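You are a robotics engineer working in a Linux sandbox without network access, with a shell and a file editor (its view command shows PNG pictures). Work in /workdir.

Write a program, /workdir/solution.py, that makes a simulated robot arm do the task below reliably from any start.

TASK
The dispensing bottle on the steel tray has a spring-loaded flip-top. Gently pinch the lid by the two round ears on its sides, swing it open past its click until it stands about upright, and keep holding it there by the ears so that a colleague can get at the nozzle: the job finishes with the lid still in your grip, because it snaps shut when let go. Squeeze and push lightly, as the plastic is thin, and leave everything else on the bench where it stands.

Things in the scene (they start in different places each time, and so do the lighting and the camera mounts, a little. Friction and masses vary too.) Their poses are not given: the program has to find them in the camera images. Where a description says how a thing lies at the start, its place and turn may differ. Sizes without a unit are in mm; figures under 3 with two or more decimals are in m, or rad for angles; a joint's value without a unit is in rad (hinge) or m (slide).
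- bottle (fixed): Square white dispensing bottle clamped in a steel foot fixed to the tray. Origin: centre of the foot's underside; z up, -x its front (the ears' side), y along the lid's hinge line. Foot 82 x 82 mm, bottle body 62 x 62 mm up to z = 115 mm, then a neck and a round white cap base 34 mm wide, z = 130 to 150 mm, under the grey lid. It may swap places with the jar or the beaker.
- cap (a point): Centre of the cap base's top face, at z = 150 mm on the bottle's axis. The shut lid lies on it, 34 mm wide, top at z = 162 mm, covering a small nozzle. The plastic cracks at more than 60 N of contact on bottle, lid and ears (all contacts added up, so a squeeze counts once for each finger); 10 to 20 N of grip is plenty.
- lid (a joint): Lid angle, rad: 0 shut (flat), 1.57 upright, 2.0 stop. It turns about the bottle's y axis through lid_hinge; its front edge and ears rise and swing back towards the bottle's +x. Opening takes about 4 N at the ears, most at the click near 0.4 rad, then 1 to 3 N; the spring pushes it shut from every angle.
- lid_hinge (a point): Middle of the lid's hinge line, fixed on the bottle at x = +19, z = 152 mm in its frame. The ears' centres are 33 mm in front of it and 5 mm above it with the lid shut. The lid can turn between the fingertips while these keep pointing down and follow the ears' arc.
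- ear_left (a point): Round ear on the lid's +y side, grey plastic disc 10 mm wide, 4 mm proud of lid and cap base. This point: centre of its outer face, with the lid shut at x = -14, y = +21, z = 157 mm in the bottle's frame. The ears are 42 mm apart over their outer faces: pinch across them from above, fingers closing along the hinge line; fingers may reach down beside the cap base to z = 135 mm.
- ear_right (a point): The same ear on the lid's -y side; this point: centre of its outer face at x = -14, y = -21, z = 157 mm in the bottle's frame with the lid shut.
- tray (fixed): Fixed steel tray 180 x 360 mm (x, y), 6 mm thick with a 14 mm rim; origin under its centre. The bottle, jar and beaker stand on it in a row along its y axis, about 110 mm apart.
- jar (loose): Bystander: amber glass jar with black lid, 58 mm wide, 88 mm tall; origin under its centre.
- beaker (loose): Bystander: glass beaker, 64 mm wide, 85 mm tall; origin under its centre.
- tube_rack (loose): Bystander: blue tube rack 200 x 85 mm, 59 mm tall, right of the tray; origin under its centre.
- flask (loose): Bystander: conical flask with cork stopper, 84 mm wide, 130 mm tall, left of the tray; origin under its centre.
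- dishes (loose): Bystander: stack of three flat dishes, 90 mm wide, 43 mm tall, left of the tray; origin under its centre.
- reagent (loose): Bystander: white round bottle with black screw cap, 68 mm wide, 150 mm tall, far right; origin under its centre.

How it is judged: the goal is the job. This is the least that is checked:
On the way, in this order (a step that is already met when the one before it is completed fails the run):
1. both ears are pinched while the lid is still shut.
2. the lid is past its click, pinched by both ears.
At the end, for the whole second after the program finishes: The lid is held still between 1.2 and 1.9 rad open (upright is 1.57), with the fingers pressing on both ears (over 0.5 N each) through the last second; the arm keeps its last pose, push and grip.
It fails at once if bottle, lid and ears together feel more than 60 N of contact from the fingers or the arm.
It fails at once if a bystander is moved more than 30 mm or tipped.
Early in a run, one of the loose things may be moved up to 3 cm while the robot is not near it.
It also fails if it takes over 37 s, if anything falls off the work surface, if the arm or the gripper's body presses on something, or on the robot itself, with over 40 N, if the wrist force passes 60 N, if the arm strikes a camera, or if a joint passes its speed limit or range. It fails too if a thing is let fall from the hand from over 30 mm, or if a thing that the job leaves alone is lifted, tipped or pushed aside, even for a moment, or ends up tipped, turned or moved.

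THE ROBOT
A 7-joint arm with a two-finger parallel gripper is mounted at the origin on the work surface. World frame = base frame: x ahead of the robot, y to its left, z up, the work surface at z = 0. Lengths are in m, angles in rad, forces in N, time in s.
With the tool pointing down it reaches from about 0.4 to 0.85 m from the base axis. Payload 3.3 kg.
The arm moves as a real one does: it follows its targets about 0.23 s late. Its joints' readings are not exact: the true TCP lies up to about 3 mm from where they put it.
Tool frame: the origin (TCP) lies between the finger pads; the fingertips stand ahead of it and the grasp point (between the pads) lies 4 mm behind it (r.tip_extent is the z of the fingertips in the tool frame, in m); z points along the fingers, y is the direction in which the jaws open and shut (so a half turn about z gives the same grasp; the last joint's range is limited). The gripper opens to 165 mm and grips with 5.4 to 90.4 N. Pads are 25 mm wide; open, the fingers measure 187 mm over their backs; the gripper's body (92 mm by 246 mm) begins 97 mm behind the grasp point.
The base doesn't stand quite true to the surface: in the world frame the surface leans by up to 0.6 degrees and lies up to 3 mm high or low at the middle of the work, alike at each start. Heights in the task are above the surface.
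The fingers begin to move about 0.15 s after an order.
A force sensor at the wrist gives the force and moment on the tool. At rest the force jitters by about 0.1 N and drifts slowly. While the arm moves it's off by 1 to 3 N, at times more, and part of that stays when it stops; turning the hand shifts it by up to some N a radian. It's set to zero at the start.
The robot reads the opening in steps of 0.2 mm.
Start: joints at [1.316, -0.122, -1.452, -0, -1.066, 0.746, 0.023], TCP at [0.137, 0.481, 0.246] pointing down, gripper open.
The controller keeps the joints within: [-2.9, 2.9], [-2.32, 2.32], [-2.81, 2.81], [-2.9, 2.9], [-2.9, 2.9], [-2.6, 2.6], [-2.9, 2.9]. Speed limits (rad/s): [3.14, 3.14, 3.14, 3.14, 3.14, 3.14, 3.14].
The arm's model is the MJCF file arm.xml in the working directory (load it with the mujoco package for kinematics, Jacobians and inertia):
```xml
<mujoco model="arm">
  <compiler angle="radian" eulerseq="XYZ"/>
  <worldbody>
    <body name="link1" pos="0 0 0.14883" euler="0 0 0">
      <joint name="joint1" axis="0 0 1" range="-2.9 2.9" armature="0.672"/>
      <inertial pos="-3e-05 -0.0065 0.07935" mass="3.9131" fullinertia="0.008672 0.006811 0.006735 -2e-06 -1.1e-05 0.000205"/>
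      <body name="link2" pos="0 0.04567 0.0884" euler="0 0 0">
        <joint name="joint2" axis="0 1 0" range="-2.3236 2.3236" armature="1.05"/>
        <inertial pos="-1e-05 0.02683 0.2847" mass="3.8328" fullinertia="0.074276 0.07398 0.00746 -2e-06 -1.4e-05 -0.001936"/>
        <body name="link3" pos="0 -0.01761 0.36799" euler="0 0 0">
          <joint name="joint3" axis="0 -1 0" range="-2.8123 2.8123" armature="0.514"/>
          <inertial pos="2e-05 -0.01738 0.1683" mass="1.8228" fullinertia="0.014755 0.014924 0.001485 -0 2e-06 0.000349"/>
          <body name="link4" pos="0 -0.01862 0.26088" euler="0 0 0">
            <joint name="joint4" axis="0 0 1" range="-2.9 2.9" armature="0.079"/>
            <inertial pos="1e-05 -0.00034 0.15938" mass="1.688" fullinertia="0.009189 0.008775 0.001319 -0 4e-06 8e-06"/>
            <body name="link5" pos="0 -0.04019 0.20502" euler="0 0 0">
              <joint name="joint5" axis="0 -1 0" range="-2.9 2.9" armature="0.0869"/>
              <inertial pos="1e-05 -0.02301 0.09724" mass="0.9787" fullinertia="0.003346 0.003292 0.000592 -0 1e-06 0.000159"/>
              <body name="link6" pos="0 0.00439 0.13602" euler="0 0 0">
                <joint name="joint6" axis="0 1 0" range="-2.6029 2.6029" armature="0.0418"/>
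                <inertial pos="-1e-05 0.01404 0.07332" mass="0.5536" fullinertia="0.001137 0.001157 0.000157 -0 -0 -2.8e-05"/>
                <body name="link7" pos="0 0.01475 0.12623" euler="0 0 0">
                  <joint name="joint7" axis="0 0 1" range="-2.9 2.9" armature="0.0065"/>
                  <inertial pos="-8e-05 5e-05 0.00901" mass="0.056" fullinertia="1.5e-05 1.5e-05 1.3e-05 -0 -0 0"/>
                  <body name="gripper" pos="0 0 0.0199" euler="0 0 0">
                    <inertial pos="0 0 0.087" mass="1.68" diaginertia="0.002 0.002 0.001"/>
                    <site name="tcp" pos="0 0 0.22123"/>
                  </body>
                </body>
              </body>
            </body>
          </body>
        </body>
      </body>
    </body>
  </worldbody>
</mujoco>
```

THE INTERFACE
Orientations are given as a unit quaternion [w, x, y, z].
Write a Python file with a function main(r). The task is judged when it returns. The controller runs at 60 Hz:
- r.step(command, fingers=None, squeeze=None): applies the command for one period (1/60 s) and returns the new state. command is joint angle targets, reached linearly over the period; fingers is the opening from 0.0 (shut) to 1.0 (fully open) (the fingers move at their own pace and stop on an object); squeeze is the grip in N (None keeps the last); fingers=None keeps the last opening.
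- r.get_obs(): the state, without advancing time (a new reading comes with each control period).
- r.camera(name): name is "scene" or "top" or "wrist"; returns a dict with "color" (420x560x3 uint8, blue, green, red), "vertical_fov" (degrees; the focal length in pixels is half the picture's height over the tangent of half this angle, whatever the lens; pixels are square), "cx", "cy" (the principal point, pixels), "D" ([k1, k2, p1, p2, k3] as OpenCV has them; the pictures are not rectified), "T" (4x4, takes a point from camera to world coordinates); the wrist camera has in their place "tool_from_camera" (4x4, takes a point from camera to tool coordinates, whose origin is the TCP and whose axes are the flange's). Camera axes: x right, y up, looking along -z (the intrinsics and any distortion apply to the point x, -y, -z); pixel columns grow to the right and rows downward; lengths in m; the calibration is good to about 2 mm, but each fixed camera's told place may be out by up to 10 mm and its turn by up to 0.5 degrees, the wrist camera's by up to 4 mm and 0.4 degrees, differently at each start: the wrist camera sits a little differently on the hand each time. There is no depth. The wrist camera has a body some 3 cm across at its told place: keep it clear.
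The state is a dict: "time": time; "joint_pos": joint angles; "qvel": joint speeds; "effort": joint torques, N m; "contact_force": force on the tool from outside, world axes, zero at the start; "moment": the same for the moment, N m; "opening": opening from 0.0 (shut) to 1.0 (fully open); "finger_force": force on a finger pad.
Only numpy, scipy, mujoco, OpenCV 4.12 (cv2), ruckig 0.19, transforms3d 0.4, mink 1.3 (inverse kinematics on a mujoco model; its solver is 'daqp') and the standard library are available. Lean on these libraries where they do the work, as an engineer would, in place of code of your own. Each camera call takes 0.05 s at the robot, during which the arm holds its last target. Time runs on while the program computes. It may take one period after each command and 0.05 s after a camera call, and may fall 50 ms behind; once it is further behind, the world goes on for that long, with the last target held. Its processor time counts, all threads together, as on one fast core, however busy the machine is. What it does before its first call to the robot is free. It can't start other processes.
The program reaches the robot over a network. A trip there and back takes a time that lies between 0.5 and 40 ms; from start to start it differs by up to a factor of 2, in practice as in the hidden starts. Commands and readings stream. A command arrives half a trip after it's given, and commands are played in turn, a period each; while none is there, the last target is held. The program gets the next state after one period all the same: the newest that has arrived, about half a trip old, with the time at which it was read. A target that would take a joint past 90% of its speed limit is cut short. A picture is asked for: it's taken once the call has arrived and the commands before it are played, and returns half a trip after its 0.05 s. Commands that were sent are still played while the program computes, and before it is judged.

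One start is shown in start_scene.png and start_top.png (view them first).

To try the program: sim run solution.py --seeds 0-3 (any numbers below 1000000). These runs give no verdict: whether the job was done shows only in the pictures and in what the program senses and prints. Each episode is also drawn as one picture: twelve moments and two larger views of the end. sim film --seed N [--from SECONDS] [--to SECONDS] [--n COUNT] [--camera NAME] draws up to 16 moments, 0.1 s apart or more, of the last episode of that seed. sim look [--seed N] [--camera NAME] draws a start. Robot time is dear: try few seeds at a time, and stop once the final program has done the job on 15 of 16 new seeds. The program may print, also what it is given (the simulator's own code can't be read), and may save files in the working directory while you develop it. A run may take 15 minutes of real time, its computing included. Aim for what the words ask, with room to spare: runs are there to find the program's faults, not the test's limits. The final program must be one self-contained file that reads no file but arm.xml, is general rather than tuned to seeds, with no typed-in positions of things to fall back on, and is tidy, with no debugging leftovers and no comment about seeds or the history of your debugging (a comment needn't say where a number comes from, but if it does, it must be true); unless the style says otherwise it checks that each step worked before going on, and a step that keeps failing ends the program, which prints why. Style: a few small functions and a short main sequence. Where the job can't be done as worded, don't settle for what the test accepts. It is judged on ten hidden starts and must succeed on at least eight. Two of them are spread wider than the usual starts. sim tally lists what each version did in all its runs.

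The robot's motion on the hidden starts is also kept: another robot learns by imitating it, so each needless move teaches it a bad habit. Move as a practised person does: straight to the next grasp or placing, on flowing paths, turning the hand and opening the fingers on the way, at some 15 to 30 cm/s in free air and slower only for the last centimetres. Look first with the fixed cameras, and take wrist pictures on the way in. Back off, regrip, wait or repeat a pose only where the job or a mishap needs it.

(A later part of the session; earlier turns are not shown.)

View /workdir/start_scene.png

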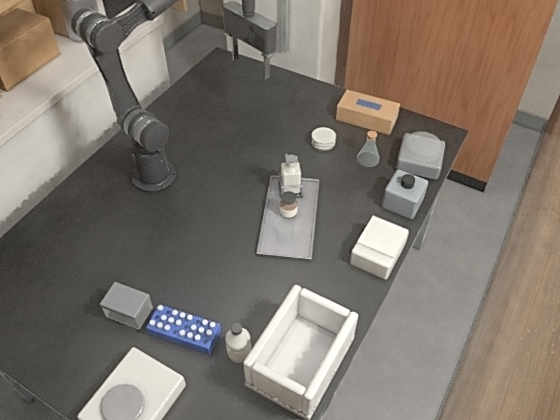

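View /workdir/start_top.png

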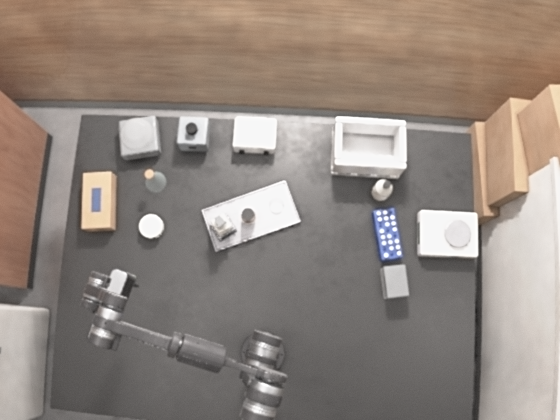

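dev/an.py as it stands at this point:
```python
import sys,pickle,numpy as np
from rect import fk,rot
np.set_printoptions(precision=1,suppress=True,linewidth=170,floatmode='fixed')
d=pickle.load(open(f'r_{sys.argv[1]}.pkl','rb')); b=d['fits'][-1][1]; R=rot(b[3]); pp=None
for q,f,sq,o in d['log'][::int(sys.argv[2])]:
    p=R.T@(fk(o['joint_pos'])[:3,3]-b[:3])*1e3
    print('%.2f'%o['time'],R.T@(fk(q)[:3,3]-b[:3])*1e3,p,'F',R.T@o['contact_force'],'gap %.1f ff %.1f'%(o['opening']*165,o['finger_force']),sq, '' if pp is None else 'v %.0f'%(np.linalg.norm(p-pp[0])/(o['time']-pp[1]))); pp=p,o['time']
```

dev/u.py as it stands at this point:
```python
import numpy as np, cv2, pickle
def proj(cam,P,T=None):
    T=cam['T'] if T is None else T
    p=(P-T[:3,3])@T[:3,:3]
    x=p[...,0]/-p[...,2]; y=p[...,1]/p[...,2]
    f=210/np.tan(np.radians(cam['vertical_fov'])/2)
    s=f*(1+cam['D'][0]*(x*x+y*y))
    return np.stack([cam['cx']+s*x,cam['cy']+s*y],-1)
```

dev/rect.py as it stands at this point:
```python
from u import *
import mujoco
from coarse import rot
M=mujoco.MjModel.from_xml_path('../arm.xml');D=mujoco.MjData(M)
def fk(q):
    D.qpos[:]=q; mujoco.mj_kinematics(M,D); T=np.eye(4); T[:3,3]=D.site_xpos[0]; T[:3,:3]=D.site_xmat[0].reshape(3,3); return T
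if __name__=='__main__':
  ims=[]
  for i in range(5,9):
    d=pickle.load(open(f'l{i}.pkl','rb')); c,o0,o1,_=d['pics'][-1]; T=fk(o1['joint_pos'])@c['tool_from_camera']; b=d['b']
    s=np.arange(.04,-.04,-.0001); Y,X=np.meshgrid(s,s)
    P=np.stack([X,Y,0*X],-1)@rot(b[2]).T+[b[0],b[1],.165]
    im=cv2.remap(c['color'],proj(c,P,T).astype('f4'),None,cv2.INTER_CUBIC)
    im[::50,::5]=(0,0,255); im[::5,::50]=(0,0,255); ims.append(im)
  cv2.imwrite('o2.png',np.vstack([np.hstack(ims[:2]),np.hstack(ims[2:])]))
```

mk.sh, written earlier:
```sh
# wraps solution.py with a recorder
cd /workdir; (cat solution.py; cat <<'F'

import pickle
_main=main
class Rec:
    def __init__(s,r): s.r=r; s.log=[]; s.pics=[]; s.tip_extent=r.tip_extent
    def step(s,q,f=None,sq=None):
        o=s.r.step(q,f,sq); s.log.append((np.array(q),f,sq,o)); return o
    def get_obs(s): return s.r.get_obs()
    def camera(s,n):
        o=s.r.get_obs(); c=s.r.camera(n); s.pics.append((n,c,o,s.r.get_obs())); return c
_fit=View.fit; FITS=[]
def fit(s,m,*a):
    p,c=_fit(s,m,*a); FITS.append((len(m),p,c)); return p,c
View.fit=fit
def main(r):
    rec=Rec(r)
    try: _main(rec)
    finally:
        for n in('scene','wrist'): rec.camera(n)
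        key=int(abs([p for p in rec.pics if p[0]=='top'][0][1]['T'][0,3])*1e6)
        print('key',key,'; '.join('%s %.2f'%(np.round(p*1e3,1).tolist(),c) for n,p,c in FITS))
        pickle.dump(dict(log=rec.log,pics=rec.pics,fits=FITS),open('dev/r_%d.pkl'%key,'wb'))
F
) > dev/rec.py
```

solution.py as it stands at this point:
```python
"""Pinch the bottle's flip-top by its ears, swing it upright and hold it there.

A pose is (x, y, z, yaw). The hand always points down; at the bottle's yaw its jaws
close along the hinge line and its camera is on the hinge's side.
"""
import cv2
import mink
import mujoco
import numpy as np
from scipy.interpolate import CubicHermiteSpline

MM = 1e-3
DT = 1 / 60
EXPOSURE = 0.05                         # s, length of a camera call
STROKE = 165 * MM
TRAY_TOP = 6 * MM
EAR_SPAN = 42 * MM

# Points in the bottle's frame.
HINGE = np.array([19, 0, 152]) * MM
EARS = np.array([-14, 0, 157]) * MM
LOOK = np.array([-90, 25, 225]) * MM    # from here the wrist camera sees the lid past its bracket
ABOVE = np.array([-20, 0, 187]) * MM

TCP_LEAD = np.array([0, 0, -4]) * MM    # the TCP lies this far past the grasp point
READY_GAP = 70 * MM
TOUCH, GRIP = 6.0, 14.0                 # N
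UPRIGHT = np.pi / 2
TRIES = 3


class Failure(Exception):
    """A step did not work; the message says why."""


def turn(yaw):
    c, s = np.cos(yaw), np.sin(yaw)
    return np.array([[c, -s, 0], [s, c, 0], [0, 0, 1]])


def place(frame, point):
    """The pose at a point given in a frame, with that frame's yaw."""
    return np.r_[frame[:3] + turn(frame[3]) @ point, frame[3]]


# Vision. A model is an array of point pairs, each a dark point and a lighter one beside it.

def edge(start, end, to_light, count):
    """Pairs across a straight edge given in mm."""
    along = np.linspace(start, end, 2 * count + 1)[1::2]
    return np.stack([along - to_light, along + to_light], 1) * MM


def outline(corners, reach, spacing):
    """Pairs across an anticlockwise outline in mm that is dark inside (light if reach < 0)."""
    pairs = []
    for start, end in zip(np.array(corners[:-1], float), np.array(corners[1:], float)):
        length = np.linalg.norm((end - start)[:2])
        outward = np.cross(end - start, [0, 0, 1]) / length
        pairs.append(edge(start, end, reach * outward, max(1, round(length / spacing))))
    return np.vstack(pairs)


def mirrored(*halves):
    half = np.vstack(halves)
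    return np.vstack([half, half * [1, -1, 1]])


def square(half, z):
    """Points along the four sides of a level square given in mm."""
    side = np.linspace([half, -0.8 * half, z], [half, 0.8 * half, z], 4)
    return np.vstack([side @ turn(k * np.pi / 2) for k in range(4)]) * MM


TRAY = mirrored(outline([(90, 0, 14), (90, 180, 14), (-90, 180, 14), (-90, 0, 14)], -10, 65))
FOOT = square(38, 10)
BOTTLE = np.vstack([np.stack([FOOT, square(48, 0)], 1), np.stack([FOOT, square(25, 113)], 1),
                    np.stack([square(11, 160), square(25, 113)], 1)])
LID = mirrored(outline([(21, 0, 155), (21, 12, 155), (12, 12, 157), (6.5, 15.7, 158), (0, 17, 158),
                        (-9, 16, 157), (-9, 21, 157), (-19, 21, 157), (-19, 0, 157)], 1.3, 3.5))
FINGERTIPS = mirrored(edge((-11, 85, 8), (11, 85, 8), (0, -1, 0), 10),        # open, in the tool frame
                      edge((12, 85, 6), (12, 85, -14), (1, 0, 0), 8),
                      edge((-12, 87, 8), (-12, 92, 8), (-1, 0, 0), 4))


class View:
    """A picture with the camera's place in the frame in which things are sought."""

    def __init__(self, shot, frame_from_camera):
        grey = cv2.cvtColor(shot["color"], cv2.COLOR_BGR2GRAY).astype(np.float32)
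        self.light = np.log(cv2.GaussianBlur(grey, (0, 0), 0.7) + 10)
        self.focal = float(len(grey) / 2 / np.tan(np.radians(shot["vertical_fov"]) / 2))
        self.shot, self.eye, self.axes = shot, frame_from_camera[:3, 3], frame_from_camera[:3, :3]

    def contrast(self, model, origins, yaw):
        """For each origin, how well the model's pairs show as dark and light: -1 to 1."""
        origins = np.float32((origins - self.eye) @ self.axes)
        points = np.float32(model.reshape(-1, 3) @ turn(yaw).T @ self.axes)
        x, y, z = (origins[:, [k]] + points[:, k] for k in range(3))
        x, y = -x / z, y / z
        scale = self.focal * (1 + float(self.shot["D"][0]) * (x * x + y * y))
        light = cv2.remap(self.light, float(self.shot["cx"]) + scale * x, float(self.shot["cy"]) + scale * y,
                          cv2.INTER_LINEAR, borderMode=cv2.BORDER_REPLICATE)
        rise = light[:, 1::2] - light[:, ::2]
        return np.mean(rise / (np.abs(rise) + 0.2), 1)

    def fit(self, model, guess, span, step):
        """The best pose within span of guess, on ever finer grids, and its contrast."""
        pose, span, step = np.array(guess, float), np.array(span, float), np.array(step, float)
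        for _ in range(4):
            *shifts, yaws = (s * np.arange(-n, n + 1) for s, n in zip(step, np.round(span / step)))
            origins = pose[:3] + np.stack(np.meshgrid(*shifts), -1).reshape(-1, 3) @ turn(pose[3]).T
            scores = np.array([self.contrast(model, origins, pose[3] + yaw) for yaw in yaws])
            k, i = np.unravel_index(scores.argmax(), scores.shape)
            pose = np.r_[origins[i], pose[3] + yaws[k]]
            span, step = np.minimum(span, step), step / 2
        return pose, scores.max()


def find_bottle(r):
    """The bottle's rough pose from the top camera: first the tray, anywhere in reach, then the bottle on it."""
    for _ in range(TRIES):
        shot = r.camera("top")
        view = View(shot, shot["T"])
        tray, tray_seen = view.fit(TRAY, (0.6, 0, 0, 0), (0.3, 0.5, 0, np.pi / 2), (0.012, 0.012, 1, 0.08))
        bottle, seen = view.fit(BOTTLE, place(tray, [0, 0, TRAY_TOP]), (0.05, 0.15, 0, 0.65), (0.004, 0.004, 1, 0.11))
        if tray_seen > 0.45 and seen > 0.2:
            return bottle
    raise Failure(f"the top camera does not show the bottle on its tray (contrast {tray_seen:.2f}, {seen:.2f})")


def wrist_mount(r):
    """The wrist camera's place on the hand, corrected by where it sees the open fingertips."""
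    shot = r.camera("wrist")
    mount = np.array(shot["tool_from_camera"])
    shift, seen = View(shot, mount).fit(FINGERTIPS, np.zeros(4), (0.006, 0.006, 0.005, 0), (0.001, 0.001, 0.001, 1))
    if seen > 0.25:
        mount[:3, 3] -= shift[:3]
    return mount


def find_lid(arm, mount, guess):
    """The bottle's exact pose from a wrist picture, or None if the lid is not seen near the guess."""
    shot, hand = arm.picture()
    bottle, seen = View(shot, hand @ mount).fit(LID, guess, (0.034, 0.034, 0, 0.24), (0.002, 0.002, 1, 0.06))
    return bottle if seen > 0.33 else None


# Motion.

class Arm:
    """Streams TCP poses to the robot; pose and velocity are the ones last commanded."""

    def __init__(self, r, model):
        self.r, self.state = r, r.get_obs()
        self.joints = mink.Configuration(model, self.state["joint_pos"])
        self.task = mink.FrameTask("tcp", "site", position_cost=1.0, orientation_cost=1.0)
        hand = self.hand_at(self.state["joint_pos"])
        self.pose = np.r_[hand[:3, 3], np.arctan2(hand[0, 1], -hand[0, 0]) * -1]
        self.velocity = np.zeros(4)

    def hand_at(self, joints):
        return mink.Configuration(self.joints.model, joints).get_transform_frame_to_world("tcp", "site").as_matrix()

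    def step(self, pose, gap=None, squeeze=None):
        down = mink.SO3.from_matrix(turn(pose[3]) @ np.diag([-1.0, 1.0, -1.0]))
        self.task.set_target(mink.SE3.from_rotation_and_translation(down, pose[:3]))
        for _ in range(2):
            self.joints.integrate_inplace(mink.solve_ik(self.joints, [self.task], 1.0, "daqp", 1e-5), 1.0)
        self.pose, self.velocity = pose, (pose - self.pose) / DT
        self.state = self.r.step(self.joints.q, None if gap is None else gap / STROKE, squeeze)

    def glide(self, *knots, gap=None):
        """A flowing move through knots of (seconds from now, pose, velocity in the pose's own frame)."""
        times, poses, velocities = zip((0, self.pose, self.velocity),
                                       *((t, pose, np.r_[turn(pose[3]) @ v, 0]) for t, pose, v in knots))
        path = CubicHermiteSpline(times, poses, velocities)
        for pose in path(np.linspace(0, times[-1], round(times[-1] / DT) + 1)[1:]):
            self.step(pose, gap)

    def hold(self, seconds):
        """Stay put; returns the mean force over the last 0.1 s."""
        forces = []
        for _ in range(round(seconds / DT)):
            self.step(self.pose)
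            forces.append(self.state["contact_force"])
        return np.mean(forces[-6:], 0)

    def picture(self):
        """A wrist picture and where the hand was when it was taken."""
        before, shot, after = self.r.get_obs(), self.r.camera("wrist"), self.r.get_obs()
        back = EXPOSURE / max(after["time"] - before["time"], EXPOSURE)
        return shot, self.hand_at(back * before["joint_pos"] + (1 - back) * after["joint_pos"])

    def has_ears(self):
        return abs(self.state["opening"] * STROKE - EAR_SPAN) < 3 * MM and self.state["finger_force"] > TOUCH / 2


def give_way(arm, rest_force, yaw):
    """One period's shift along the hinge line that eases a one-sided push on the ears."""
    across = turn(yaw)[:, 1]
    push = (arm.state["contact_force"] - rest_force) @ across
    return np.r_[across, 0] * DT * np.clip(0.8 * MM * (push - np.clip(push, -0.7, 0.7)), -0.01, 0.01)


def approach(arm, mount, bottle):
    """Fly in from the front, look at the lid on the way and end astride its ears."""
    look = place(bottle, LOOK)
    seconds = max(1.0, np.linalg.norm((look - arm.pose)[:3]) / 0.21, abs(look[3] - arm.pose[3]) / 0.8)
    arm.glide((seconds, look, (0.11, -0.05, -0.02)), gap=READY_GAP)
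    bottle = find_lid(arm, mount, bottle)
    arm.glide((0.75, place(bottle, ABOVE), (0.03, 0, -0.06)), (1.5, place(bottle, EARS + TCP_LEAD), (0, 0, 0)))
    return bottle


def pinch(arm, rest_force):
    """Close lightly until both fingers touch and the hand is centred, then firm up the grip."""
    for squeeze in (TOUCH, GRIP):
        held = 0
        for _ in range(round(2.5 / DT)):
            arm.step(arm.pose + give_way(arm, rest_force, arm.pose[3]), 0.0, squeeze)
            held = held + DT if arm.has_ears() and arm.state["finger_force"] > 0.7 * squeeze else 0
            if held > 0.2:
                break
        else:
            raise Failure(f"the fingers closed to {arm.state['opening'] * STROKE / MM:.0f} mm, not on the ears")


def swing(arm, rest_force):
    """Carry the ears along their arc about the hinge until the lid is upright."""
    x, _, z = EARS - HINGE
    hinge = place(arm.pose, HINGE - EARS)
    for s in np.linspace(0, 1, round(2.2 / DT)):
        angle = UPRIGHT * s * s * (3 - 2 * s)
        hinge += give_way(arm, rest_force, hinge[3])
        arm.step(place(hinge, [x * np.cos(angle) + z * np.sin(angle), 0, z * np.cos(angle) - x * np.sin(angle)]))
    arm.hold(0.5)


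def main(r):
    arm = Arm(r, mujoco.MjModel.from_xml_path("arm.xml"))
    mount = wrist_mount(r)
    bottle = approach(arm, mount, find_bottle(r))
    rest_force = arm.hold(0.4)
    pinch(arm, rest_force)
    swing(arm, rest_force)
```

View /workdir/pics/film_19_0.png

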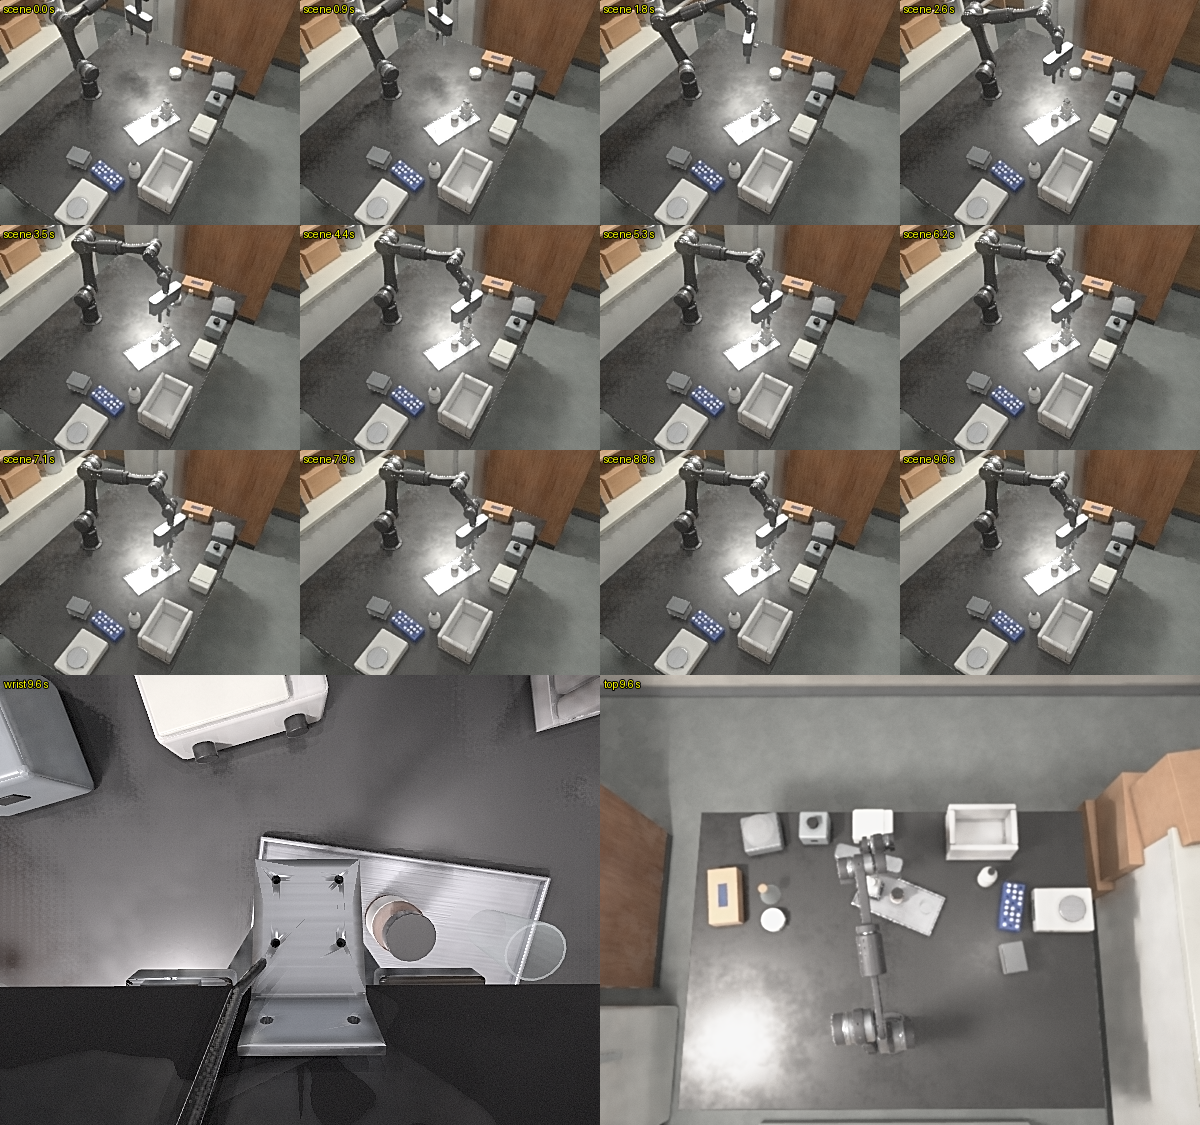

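```bash
cd /workdir; python - <<'E'
s=open('solution.py').read()
s=s.replace('''edge((-11, 85, 8), (11, 85, 8), (0, -1, 0), 10),        # open, in the tool frame
                      edge((12, 85, 6), (12, 85, -14)''','''edge((-11, 84.5, 8), (11, 84.5, 8), (0, -1, 0), 10),    # open, in the tool frame
                      edge((12, 84.5, 6), (12, 84.5, -14)''')
s=s.replace('''LOOK = np.array([-90, 25, 225]) * MM    # from here the wrist camera sees the lid past its bracket
''','''LOOK = np.array([-90, 25, 225]) * MM    # the wrist camera sees the lid past its bracket only from in front
SECOND_LOOK = np.array([-110, 0, 220]) * MM
''')
s=s.replace('''READY_GAP = 70 * MM
TOUCH, GRIP = 6.0, 14.0                 # N
''','''READY_GAP = 64 * MM
TOUCH, GRIP = 6.0, 14.0                 # N, squeeze while centring and while swinging
BUMP = 10.0                             # N, a change of wrist force that means a knock
''')
s=s[:s.index('def find_lid')]+'''def find_lid(arm, mount, guess):
    """The bottle's exact pose, from the lid's outline in a wrist picture."""
    shot, hand = arm.picture()
    bottle, seen = View(shot, hand @ mount).fit(LID, guess, (0.034, 0.034, 0, 0.24), (0.002, 0.002, 1, 0.06))
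    if seen < 0.33:
        raise Failure(f"the wrist camera does not show the shut lid (contrast {seen:.2f})")
    return bottle


# Motion.

class Arm:
    """Streams TCP poses to the robot; pose and velocity are the ones last commanded."""

    def __init__(self, r, model):
        self.r, self.state = r, r.get_obs()
        self.joints = mink.Configuration(model, self.state["joint_pos"])
        self.task = mink.FrameTask("tcp", "site", position_cost=1.0, orientation_cost=1.0)
        hand = self.hand_at(self.state["joint_pos"])
        self.pose = np.r_[hand[:3, 3], np.arctan2(-hand[1, 0], -hand[0, 0])]
        self.velocity = np.zeros(4)

    def hand_at(self, joints):
        return mink.Configuration(self.joints.model, joints).get_transform_frame_to_world("tcp", "site").as_matrix()

    def step(self, pose, gap=None, squeeze=None):
        down = mink.SO3.from_matrix(turn(pose[3]) @ np.diag([-1.0, 1.0, -1.0]))
        self.task.set_target(mink.SE3.from_rotation_and_translation(down, pose[:3]))
        for _ in range(2):
            self.joints.integrate_inplace(mink.solve_ik(self.joints, [self.task], 1.0, "daqp", 1e-5), 1.0)
        self.pose, self.velocity = pose, (pose - self.pose) / DT
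        self.state = self.r.step(self.joints.q, None if gap is None else gap / STROKE, squeeze)

    def glide(self, *knots, guard=np.inf):
        """Flow, jaws ready, through knots of (seconds from now, pose, velocity in that pose's frame)."""
        times, poses, velocities = zip((0, self.pose, self.velocity),
                                       *((t, pose, np.r_[turn(pose[3]) @ v, 0]) for t, pose, v in knots))
        path = CubicHermiteSpline(times, poses, velocities)
        free_force = self.state["contact_force"]
        for pose in path(np.linspace(0, times[-1], round(times[-1] / DT) + 1)[1:]):
            self.step(pose, READY_GAP)
            if np.linalg.norm(self.state["contact_force"] - free_force) > guard:
                self.velocity = np.zeros(4)
                raise Failure("the fingers knocked against something on the way to the ears")

    def settle(self, seconds):
        """Let the arm catch up with its target; returns the wrist force it then reads."""
        forces = []
        for _ in range(round(seconds / DT)):
            self.step(self.pose)
            forces.append(self.state["contact_force"])
        return np.mean(forces[-6:], 0)

    def picture(self):
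        """A wrist picture and where the hand was when it was taken."""
        before, shot, after = self.r.get_obs(), self.r.camera("wrist"), self.r.get_obs()
        back = EXPOSURE / max(after["time"] - before["time"], EXPOSURE)
        return shot, self.hand_at(back * before["joint_pos"] + (1 - back) * after["joint_pos"])

    def has_ears(self, squeeze):
        return abs(self.state["opening"] * STROKE - EAR_SPAN) < 3 * MM and self.state["finger_force"] > 0.6 * squeeze

    def give_way(self, free_force, direction):
        """One period's shift of pose that eases the push along a direction in the bottle's frame."""
        axis = turn(self.pose[3]) @ direction
        push = (self.state["contact_force"] - free_force) @ axis
        speed = 0.5 * MM * (push - np.clip(push, -1.0, 1.0))
        return np.r_[axis, 0] * np.clip(speed, -5 * MM, 5 * MM) * DT


def fly_in(arm, bottle):
    """Head for the bottle's front, arriving at the look point still on the move."""
    look = place(bottle, LOOK)
    seconds = max(1.0, np.linalg.norm((look - arm.pose)[:3]) / 0.21, abs(look[3] - arm.pose[3]) / 0.8)
    arm.glide((seconds, look, (0.11, -0.05, -0.02)))


def straddle(arm, bottle):
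    """Come down with a finger either side of the ears; returns the wrist force free of contact."""
    arm.glide((0.7, place(bottle, ABOVE), (0.03, 0, -0.06)),
              (1.45, place(bottle, EARS + TCP_LEAD), (0, 0, 0)), guard=BUMP)
    return arm.settle(0.15)


def pinch(arm, free_force):
    """Close slowly and lightly, centring the hand on the ears, and firm up once both are touched."""
    squeeze, held = TOUCH, 0.0
    for t in np.arange(0, 2.5, DT):
        arm.step(arm.pose + arm.give_way(free_force, [0, 1, 0]), max(0.0, READY_GAP - 0.06 * t), squeeze)
        held = held + DT if arm.has_ears(squeeze) else 0.0
        if held > 0.1:
            if squeeze == GRIP:
                return
            squeeze, held = GRIP, 0.0
    raise Failure(f"the fingers closed to {arm.state['opening'] * STROKE / MM:.0f} mm and missed the ears")


def swing(arm, free_force):
    """Carry the ears along their arc until the lid is upright, yielding to forces across the arc."""
    x, _, z = EARS - HINGE
    hinge = place(arm.pose, HINGE - EARS)
    for s in np.linspace(0, 1, round(2.0 / DT)):
        angle = UPRIGHT * s * s * (3 - 2 * s)
        spoke = np.array([x * np.cos(angle) + z * np.sin(angle), 0, z * np.cos(angle) - x * np.sin(angle)])
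        hinge += arm.give_way(free_force, [0, 1, 0]) + arm.give_way(free_force, spoke / np.hypot(x, z))
        arm.step(place(hinge, spoke), 0.0)
        if arm.state["opening"] * STROKE < EAR_SPAN - 3 * MM:
            raise Failure("the ears slipped out of the fingers during the swing")
    arm.settle(0.6)
    x_now, _, z_now = (arm.hand_at(arm.state["joint_pos"])[:3, 3] - hinge[:3]) @ turn(hinge[3])
    angle = np.arctan2(x_now, z_now) - np.arctan2(x, z)
    if not arm.has_ears(GRIP) or abs(angle - UPRIGHT) > 0.25:
        raise Failure(f"the lid is not held upright by its ears (the hand is at {angle:.2f} rad)")
    return angle


def back_off(arm, bottle):
    """After a mishap: let go, lift clear and stop where the wrist camera looks straight down on the lid."""
    look = place(bottle, SECOND_LOOK)
    arm.glide((0.8, np.r_[arm.pose[:2], look[2], arm.pose[3]], (-0.04, 0, 0)), (1.7, look, (0, 0, 0)))
    arm.settle(0.4)


def open_lid(arm, mount, bottle):
    """Look, pinch and swing, starting afresh after a mishap; returns the angle the lid is held at."""
    for tries_left in reversed(range(TRIES)):
        try:
            bottle = find_lid(arm, mount, bottle)
            free_force = straddle(arm, bottle)
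            pinch(arm, free_force)
            return swing(arm, free_force)
        except Failure as why:
            back_off(arm, bottle)
            if not tries_left:
                raise
            print(f"Trying again: {why}.")


def main(r):
    arm = Arm(r, mujoco.MjModel.from_xml_path("arm.xml"))
    try:
        mount = wrist_mount(r)
        bottle = find_bottle(r)
        fly_in(arm, bottle)
        angle = open_lid(arm, mount, bottle)
        print(f"Holding the lid by its ears, about {angle:.2f} rad open.")
    except Failure as why:
        print(f"Stopped: {why}.")
'''
open('solution.py','w').write(s)
open('dev/probe.py','w').write(s+'''
def main(r):
    arm = Arm(r, mujoco.MjModel.from_xml_path("arm.xml"))
    mount = wrist_mount(r); b = find_bottle(r); fly_in(arm,b); b=find_lid(arm,mount,b)
    arm.glide((1.0,place(b,np.array([0,0,.184])),(0,0,0)))
    for _ in range(50): arm.step(arm.pose,0.004,6)
    f0=arm.settle(.2)
    for k in range(300):
        arm.step(arm.pose-[0,0,.006*DT,0])
        if (arm.state['contact_force']-f0)[2]>3: break
    print('touch z (expect 170)',1e3*(arm.hand_at(arm.state['joint_pos'])[2,3]-b[2]),k)
    for k in range(20): arm.step(arm.pose+[0,0,.03*DT,0])
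''')
E
sim run dev/probe.py --seeds 1-3 | grep -v drawn; sh dev/mk.sh; sim run dev/rec.py --seeds 8; cd dev; python an.py 148507 6 | tail -50
```

```text
seed 1: ran (8.65 s, 0.05 s of it while the program computed)
  peaks (forces smoothed over 0.04 s; joint_speed as a share of its limit): {'wrist_N': 5.6, 'joint_speed': 0.2}
  printed:
    touch z (expect 170) 172.96117911152817 128
seed 2: ran (8.32 s)
  peaks (forces smoothed over 0.04 s; joint_speed as a share of its limit): {'wrist_N': 5.38, 'joint_speed': 0.19}
  printed:
    touch z (expect 170) 172.87510203231756 128
seed 3: ran (9.48 s)
  peaks (forces smoothed over 0.04 s; joint_speed as a share of its limit): {'wrist_N': 7.66, 'joint_speed': 0.3}
  printed:
    touch z (expect 170) 170.34599332120237 154
3 run
seed 8: ran (8.13 s, 0.07 s of it while the program computed)
  peaks (forces smoothed over 0.04 s; joint_speed as a share of its limit): {'wrist_N': 11.25, 'joint_speed': 0.21}
  printed:
    Holding the lid by its ears, about 1.47 rad open.
    key 148507 [0.9, 0.6, -1.8, 0.0] 0.79; [449.9, 201.1, 0.0, 600.0] 0.79; [373.4, 280.5, 6.0, 517.5] 0.38; [372.6, 283.8, 6.0, 525.0] 0.45
seed 8 drawn, picture: /workdir/pics/film_23_8.png
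1 run
1.73 [-73.3  14.4 220.2] [-96.6  27.4 226.8] F [-0.8  3.7  0.4] gap 64.1 ff 0.0 None v 107
1.82 [-60.8   9.9 215.3] [-89.5  21.3 223.6] F [-1.1  4.7  0.2] gap 64.1 ff 0.0 None v 100
1.93 [-48.6   6.2 209.5] [-78.9  16.5 220.6] F [ 0.1  4.4 -0.3] gap 64.1 ff 0.0 None v 120
2.02 [-37.6   3.2 203.1] [-67.0  12.4 216.6] F [-0.3  4.4 -0.2] gap 64.1 ff 0.0 None v 132
2.12 [-28.4   1.2 196.5] [-55.0   8.6 211.5] F [-0.1  4.3 -0.0] gap 64.1 ff 0.0 None v 136
2.23 [-22.0   0.1 190.1] [-42.8   5.7 205.7] F [ 0.3  4.2 -0.0] gap 64.1 ff 0.0 None v 138
2.33 [-18.6  -0.0 184.0] [-33.3   3.2 199.5] F [0.5 3.7 0.4] gap 64.1 ff 0.0 None v 116
2.42 [-16.5  -0.0 177.7] [-26.4   1.6 193.2] F [ 0.4  4.0 -0.7] gap 64.1 ff 0.0 None v 95
2.52 [-15.1  -0.0 171.5] [-20.6   0.9 188.4] F [0.3 4.1 0.1] gap 64.1 ff 0.0 None v 75
2.62 [-14.3  -0.0 165.7] [-17.0   0.6 182.8] F [ 0.0  3.7 -0.4] gap 64.1 ff 0.0 None v 67
2.73 [-14.0  -0.0 160.6] [-15.5   0.4 176.1] F [-0.3  4.7 -0.2] gap 64.1 ff 0.0 None v 69
2.83 [-13.9  -0.0 156.6] [-14.7   0.2 169.7] F [ 0.1  3.9 -0.1] gap 64.1 ff 0.0 None v 64
2.92 [-13.9  -0.0 154.0] [-14.2   0.1 164.1] F [-0.1  4.2 -0.6] gap 64.1 ff 0.0 None v 56
3.02 [-14.0   0.0 153.0] [-14.1   0.1 159.6] F [-0.7  4.2 -0.1] gap 64.1 ff 0.0 None v 46
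3.12 [-14.0  -0.0 153.0] [-14.1   0.1 156.3] F [-0.5  4.0 -0.1] gap 64.1 ff 0.0 None v 32
3.23 [-14.0   0.0 153.0] [-14.0   0.1 154.5] F [-0.1  4.1 -0.1] gap 64.1 ff 0.0 6.0 v 18
3.33 [-14.0   0.0 153.0] [-14.0   0.1 153.7] F [0.0 4.0 0.1] gap 64.1 ff 0.0 6.0 v 8
3.42 [-14.0   0.0 153.0] [-13.9   0.1 153.4] F [-0.2  4.1  0.2] gap 62.5 ff 0.0 6.0 v 4
3.52 [-14.0   0.0 153.0] [-13.9   0.1 153.2] F [-0.2  4.3  0.1] gap 57.3 ff 0.0 6.0 v 2
3.62 [-14.0   0.0 153.0] [-14.0   0.1 153.1] F [-0.1  4.2  0.0] gap 51.4 ff 0.0 6.0 v 1
3.73 [-14.0   0.0 153.0] [-14.0   0.1 153.1] F [-0.2  4.2  0.3] gap 45.4 ff 0.0 6.0 v 1
3.83 [-14.0   0.0 153.0] [-14.0   1.3 153.1] F [ 0.5  1.9 -0.7] gap 41.8 ff 6.0 6.0 v 12
3.92 [-14.0   0.0 153.0] [-14.0   1.3 153.0] F [0.2 2.9 0.0] gap 41.8 ff 6.0 14.0 v 0
4.03 [-14.0  -0.0 153.0] [-14.0   1.3 153.0] F [-0.1  3.8  0.4] gap 41.8 ff 14.0 14.0 v 0
4.12 [-14.0  -0.0 153.2] [-14.0   1.2 153.0] F [-0.2  4.1  0.4] gap 41.8 ff 14.0 None v 0
4.22 [-13.8  -0.0 154.0] [-14.0   1.2 153.0] F [-0.1  4.1  0.4] gap 41.8 ff 14.0 None v 0
4.33 [-13.5  -0.0 155.5] [-14.0   1.2 153.0] F [-0.2  4.1  0.2] gap 41.8 ff 14.0 None v 0
4.42 [-13.0  -0.0 157.6] [-14.0   1.2 153.0] F [-0.2  4.2  1.4] gap 41.8 ff 14.0 None v 0
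4.53 [-12.1  -0.0 160.1] [-14.0   1.2 153.2] F [ 1.1  4.3 -3.8] gap 41.8 ff 14.0 None v 2
4.62 [-10.8   0.0 162.8] [-13.8   1.1 154.5] F [ 0.9  6.2 -6.2] gap 41.8 ff 14.0 None v 13
4.72 [ -9.0   0.1 165.7] [-13.3   1.1 157.0] F [ 0.1  7.4 -6.9] gap 41.8 ff 14.0 None v 26
4.83 [ -6.7   0.2 168.6] [-12.4   1.1 160.1] F [-0.3  8.1 -6.6] gap 41.8 ff 14.0 None v 32
4.92 [ -4.0   0.4 171.3] [-11.3   1.0 163.3] F [-0.6  9.1 -7.1] gap 41.8 ff 14.0 None v 34
5.03 [ -1.0   0.6 173.8] [ -9.8   1.0 166.4] F [-1.4  9.1 -7.4] gap 41.8 ff 14.0 None v 34
5.12 [  2.4   0.8 175.9] [ -8.2   1.0 169.1] F [-2.7  9.6 -6.9] gap 41.8 ff 14.0 None v 32
5.22 [  5.9   1.0 177.5] [ -6.5   1.0 171.5] F [-3.0  9.3 -6.4] gap 41.8 ff 14.0 None v 29
5.33 [  9.5   1.3 178.8] [ -4.7   1.0 173.6] F [-5.0  9.2 -5.0] gap 41.8 ff 14.0 None v 28
5.42 [ 12.9   1.4 179.6] [ -2.5   1.0 175.6] F [-6.8  8.6 -2.5] gap 41.8 ff 14.0 None v 29
5.53 [ 16.1   1.6 180.1] [ -0.1   1.1 177.4] F [-8.4  8.1  0.1] gap 41.8 ff 14.0 None v 30
5.62 [ 18.9   1.8 180.4] [  2.7   1.1 179.0] F [-9.2  7.7  3.6] gap 41.8 ff 14.0 None v 32
5.72 [ 21.3   1.9 180.5] [  6.1   1.2 180.5] F [-9.4  6.7  5.8] gap 41.8 ff 14.0 None v 37
5.83 [ 23.2   1.9 180.7] [ 10.1   1.2 181.7] F [-7.6  5.9  7.5] gap 41.8 ff 14.0 None v 42
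5.92 [ 24.4   2.0 180.8] [ 14.2   1.3 182.5] F [-6.2  5.5  7.0] gap 41.8 ff 14.0 None v 42
6.03 [ 25.0   2.0 181.0] [ 17.4   1.3 182.9] F [-5.4  5.1  5.9] gap 41.8 ff 14.0 None v 32
6.12 [ 25.0   2.0 181.0] [ 19.5   1.3 183.0] F [-4.7  5.2  5.4] gap 41.8 ff 14.0 None v 20
6.22 [ 25.0   2.0 181.0] [ 20.5   1.3 183.1] F [-4.5  5.3  4.9] gap 41.8 ff 14.0 None v 11
6.33 [ 25.0   2.0 181.0] [ 21.4   1.3 183.1] F [-4.0  5.7  5.3] gap 41.8 ff 14.0 None v 8
6.42 [ 25.0   2.0 181.0] [ 21.6   1.3 183.1] F [-4.2  5.4  5.1] gap 41.8 ff 14.0 None v 3
6.53 [ 25.0   2.0 181.0] [ 21.7   1.3 183.1] F [-4.3  5.3  5.1] gap 41.8 ff 14.0 None v 1
6.62 [ 25.0   2.0 181.0] [ 21.7   1.3 183.1] F [-4.3  5.3  5.3] gap 41.8 ff 14.0 None v 0
```

```bash
cd /workdir; python - <<'E'
s=open('solution.py').read()
a=s.index('def swing'); b=s.index('def back_off')
s=s[:a]+'''def spoke(angle):
    """From the hinge to the ears, in the bottle's frame, at a lid angle."""
    x, _, z = EARS - HINGE
    return np.array([x * np.cos(angle) + z * np.sin(angle), 0, z * np.cos(angle) - x * np.sin(angle)])


def lid_angle(arm, hinge):
    """How far the hand has really come round the hinge."""
    offset = (arm.hand_at(arm.state["joint_pos"])[:3, 3] - hinge[:3]) @ turn(hinge[3])
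    return np.arctan2(offset @ spoke(np.pi / 2), offset @ spoke(0))


def swing(arm, free_force):
    """Carry the ears along their arc until the lid is upright, yielding to forces across the arc."""
    hinge = place(arm.pose, -spoke(0))
    for s in np.linspace(0, 1, round(2.4 / DT)):
        outward = spoke(lid_angle(arm, hinge)) / np.linalg.norm(spoke(0))
        hinge += arm.give_way(free_force, [0, 1, 0]) + arm.give_way(free_force, outward)
        arm.step(place(hinge, spoke(UPRIGHT * s * s * (3 - 2 * s))), 0.0)
        if arm.state["opening"] * STROKE < EAR_SPAN - 3 * MM:
            raise Failure("the ears slipped out of the fingers during the swing")
    arm.settle(0.6)
    angle = lid_angle(arm, hinge)
    if not arm.has_ears(GRIP) or abs(angle - UPRIGHT) > 0.25:
        raise Failure(f"the lid is not held upright by its ears (the hand is at {angle:.2f} rad)")
    return angle


'''+s[b:]
open('solution.py','w').write(s)
E
sh dev/mk.sh; sim run dev/rec.py --seeds 8-11 | grep -v drawn; cd dev; python an.py 148507 9 | tail -22;  python an.py 129503 9 | tail -26
cat > fin.py <<'E'
import sys; sys.path.insert(0,'..')
from solution import *
import pickle
from u import proj
from rect import fk
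rows=[]
for k in sys.argv[1:]:
    d=pickle.load(open(f'r_{k}.pkl','rb')); b=d['fits'][-1][1]
    c=d['pics'][-2][1]; u,v=proj(c,b[:3]+[0,0,.16]).astype(int)
    a=cv2.resize(c['color'][v-25:v+25,u-25:u+25],None,fx=8,fy=8,interpolation=cv2.INTER_LANCZOS4)
    _,c,o0,o1=[p for p in d['pics'][:-1] if p[0]=='wrist'][-1]
    w=.05/(o1['time']-o0['time']); m=c['tool_from_camera'].copy(); m[:3,3]-=d['fits'][0][1][:3]; T=fk(w*o0['joint_pos']+(1-w)*o1['joint_pos'])@m
    im=cv2.resize(c['color'],None,fx=4,fy=4,interpolation=cv2.INTER_CUBIC); P=proj(c,LID.mean(1)@turn(b[3]).T+b[:3],T)*4+1.5
    for p in P: cv2.circle(im,tuple(p.astype(int)),1,(0,0,255),-1)
    u,v=P.mean(0).astype(int); im=np.pad(im,((200,200),(200,200),(0,0)))
    rows.append(np.vstack([a,im[v:v+400,u:u+400]]))
cv2.imwrite('o.png',np.vstack([np.hstack(rows[i:i+4]) for i in range(0,len(rows),4)]))
E
python fin.py 148507 129503 153692 121357
```

View /workdir/dev/o.png

```text
seed 8: ran (8.53 s, 0.07 s of it while the program computed)
  peaks (forces smoothed over 0.04 s; joint_speed as a share of its limit): {'wrist_N': 9.06, 'joint_speed': 0.21}
  printed:
    Holding the lid by its ears, about 1.52 rad open.
    key 148507 [0.9, 0.6, -1.8, 0.0] 0.79; [449.9, 201.1, 0.0, 600.0] 0.79; [373.4, 280.5, 6.0, 517.5] 0.38; [372.6, 283.8, 6.0, 525.0] 0.45
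seed 9: ran (10.32 s, 0.07 s of it while the program computed)
  peaks (forces smoothed over 0.04 s; joint_speed as a share of its limit): {'wrist_N': 8.0, 'joint_speed': 0.3}
  printed:
    Holding the lid by its ears, about 1.55 rad open.
    key 129503 [0.9, -1.5, -1.8, 0.0] 0.57; [545.4, -68.5, 0.0, 200.0] 0.78; [548.4, -56.9, 6.0, 488.8] 0.37; [539.5, -63.0, 6.0, 436.3] 0.39
seed 10: ran (9.75 s, 0.07 s of it while the program computed)
  peaks (forces smoothed over 0.04 s; joint_speed as a share of its limit): {'wrist_N': 7.49, 'joint_speed': 0.22}
  printed:
    Holding the lid by its ears, about 1.59 rad open.
    key 153692 [2.4, 2.9, 1.8, 0.0] 0.82; [518.8, -61.1, 0.0, -290.0] 0.74; [549.2, 51.5, 6.0, -138.8] 0.39; [552.5, 44.7, 6.0, -78.8] 0.57
seed 11: ran (9.95 s, 0.07 s of it while the program computed)
  peaks (forces smoothed over 0.04 s; joint_speed as a share of its limit): {'wrist_N': 8.36, 'joint_speed': 0.25}
  printed:
    Holding the lid by its ears, about 1.58 rad open.
    key 121357 [2.6, -2.0, 0.1, 0.0] 0.69; [517.5, 96.1, 0.0, 50.0] 0.80; [529.8, -17.5, 6.0, -115.0] 0.39; [543.9, -21.4, 6.0, -167.5] 0.51
4 run
3.77 [-14.0   0.0 153.0] [-14.0   0.9 153.0] F [-0.8  7.0  0.5] gap 42.4 ff 1.2 6.0 v 6
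3.92 [-14.0   0.0 153.0] [-14.0   1.3 153.0] F [0.2 2.9 0.0] gap 41.8 ff 6.0 14.0 v 3
4.08 [-14.0  -0.0 153.0] [-14.0   1.2 153.0] F [-0.4  4.2  0.4] gap 41.8 ff 14.0 None v 0
4.22 [-13.9  -0.0 153.7] [-14.0   1.2 153.0] F [-0.1  4.1  0.4] gap 41.8 ff 14.0 None v 0
4.38 [-13.5  -0.0 155.5] [-14.0   1.2 153.0] F [-0.3  4.2  0.2] gap 41.8 ff 14.0 None v 0
4.53 [-12.8  -0.0 158.1] [-14.0   1.2 153.1] F [ 0.7  4.2 -1.1] gap 41.8 ff 14.0 None v 0
4.67 [-11.5   0.0 161.3] [-13.8   1.1 154.3] F [ 1.0  6.8 -6.1] gap 41.8 ff 14.0 None v 8
4.83 [ -9.6   0.2 164.9] [-13.1   1.1 157.6] F [ 0.5  7.8 -6.2] gap 41.8 ff 14.0 None v 23
4.97 [ -6.9   0.4 168.6] [-11.9   1.0 161.6] F [-1.1  8.8 -7.1] gap 41.8 ff 14.0 None v 28
5.12 [ -3.6   0.7 172.1] [-10.2   1.0 165.6] F [-1.0  9.1 -7.7] gap 41.8 ff 14.0 None v 29
5.28 [  0.4   1.0 175.1] [ -8.2   1.0 169.2] F [-2.4  9.3 -7.0] gap 41.8 ff 14.0 None v 28
5.42 [  4.7   1.3 177.6] [ -5.8   1.0 172.4] F [-3.4  8.3 -6.2] gap 41.8 ff 14.0 None v 26
5.58 [  9.1   1.5 179.3] [ -3.2   1.1 175.2] F [-5.2  8.1 -4.6] gap 41.8 ff 14.0 None v 25
5.72 [ 13.3   1.7 180.5] [ -0.1   1.1 177.7] F [-6.9  7.6 -1.8] gap 41.8 ff 14.0 None v 27
5.88 [ 17.1   1.9 181.2] [  3.7   1.2 179.9] F [-8.1  7.2  1.9] gap 41.8 ff 14.0 None v 29
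6.03 [ 20.1   2.0 181.6] [  8.3   1.2 181.8] F [-7.7  6.2  4.2] gap 41.8 ff 14.0 None v 34
6.17 [ 22.5   2.1 181.8] [ 13.3   1.2 183.1] F [-5.7  6.4  4.6] gap 41.8 ff 14.0 None v 34
6.33 [ 23.9   2.2 181.9] [ 17.1   1.3 183.7] F [-4.4  6.7  3.9] gap 41.8 ff 14.0 None v 26
6.47 [ 24.2   2.3 182.1] [ 20.2   1.3 183.9] F [-4.5  5.6  5.2] gap 41.8 ff 14.0 None v 20
6.62 [ 24.2   2.3 182.1] [ 22.2   1.3 183.8] F [-3.8  5.6  5.4] gap 41.8 ff 14.0 None v 13
6.78 [ 24.2   2.3 182.1] [ 22.7   1.3 183.8] F [-4.0  5.4  5.2] gap 41.8 ff 14.0 None v 3
6.92 [ 24.2   2.3 182.1] [ 22.7   1.3 183.8] F [-4.2  5.4  5.2] gap 41.8 ff 14.0 None v 1
4.97 [-14.0  -0.0 153.0] [-14.1  -0.0 155.3] F [-2.4 -1.2 -0.1] gap 64.1 ff 0.0 None v 29
5.12 [-14.0  -0.0 153.0] [-14.0  -0.0 153.7] F [-2.4 -0.8 -0.0] gap 64.1 ff 0.0 6.0 v 10
5.27 [-14.0   0.0 153.0] [-14.0  -0.0 153.3] F [-2.3 -1.0 -0.1] gap 60.1 ff 0.0 6.0 v 3
5.42 [-14.0  -0.0 153.0] [-14.0  -0.0 153.1] F [-2.2 -1.1  0.0] gap 51.4 ff 0.0 6.0 v 1
5.57 [-14.0  -0.0 153.0] [-14.1   0.7 153.0] F [-0.8  1.5 -0.0] gap 42.4 ff 1.2 6.0 v 5
5.72 [-14.0   0.0 153.0] [-14.1   1.0 153.0] F [-1.8 -0.1  0.2] gap 41.8 ff 6.0 14.0 v 2
5.87 [-14.0   0.0 153.0] [-14.1   1.0 153.0] F [-1.8 -0.2  0.3] gap 41.8 ff 14.0 None v 0
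6.02 [-13.9   0.0 153.7] [-14.1   0.9 153.0] F [-2.4  0.3  0.7] gap 41.8 ff 14.0 None v 0
6.17 [-13.5   0.1 155.5] [-14.1   0.9 153.0] F [-2.7  0.4  0.7] gap 41.8 ff 14.0 None v 0
6.32 [-12.8   0.1 158.1] [-14.1   1.0 153.0] F [-3.3 -0.0  0.7] gap 41.8 ff 14.0 None v 0
6.47 [-11.6   0.1 161.3] [-14.0   1.0 154.0] F [-2.4 -0.5 -5.6] gap 41.8 ff 14.0 None v 7
6.62 [ -9.7   0.1 165.0] [-13.3   1.0 157.3] F [-3.0  0.1 -6.2] gap 41.8 ff 14.0 None v 23
6.77 [ -7.2   0.1 168.7] [-11.9   1.0 161.4] F [-4.2  0.4 -6.2] gap 41.8 ff 14.0 None v 29
6.92 [ -3.9   0.2 172.2] [-10.1   0.9 165.5] F [-5.3  1.0 -5.9] gap 41.8 ff 14.0 None v 30
7.07 [ -0.1   0.3 175.3] [ -7.6   0.9 169.4] F [-6.6  1.8 -5.2] gap 41.8 ff 14.0 None v 31
7.22 [  4.1   0.4 177.9] [ -4.7   1.0 172.9] F [-7.2  1.0 -4.6] gap 41.8 ff 14.0 None v 30
7.37 [  8.5   0.4 179.7] [ -1.7   1.0 175.9] F [-7.9  0.6 -4.0] gap 41.8 ff 14.0 None v 28
7.52 [ 12.7   0.5 180.8] [  1.6   1.0 178.3] F [-8.9  1.8 -1.9] gap 41.8 ff 14.0 None v 27
7.67 [ 16.5   0.7 181.4] [  5.5   1.0 180.5] F [-9.4  2.3  1.2] gap 41.8 ff 14.0 None v 30
7.82 [ 19.6   0.9 181.7] [ 10.2   1.1 182.3] F [-8.5  2.6  2.8] gap 41.8 ff 14.0 None v 33
7.97 [ 22.0   1.0 181.8] [ 15.6   1.2 183.6] F [-6.9  1.5  3.2] gap 41.8 ff 14.0 None v 37
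8.12 [ 23.5   1.2 181.8] [ 19.0   1.2 184.1] F [-6.8  2.0  3.2] gap 41.8 ff 14.0 None v 23
8.27 [ 23.8   1.3 181.9] [ 21.4   1.2 184.2] F [-6.1  2.0  3.8] gap 41.8 ff 14.0 None v 16
8.42 [ 23.8   1.3 181.9] [ 22.8   1.3 184.2] F [-6.1  2.5  4.0] gap 41.8 ff 14.0 None v 10
8.57 [ 23.8   1.3 181.9] [ 23.3   1.3 184.1] F [-6.2  2.4  4.3] gap 41.8 ff 14.0 None v 3
8.72 [ 23.8   1.3 181.9] [ 23.5   1.3 184.1] F [-6.1  2.7  4.7] gap 41.8 ff 14.0 None v 1
```

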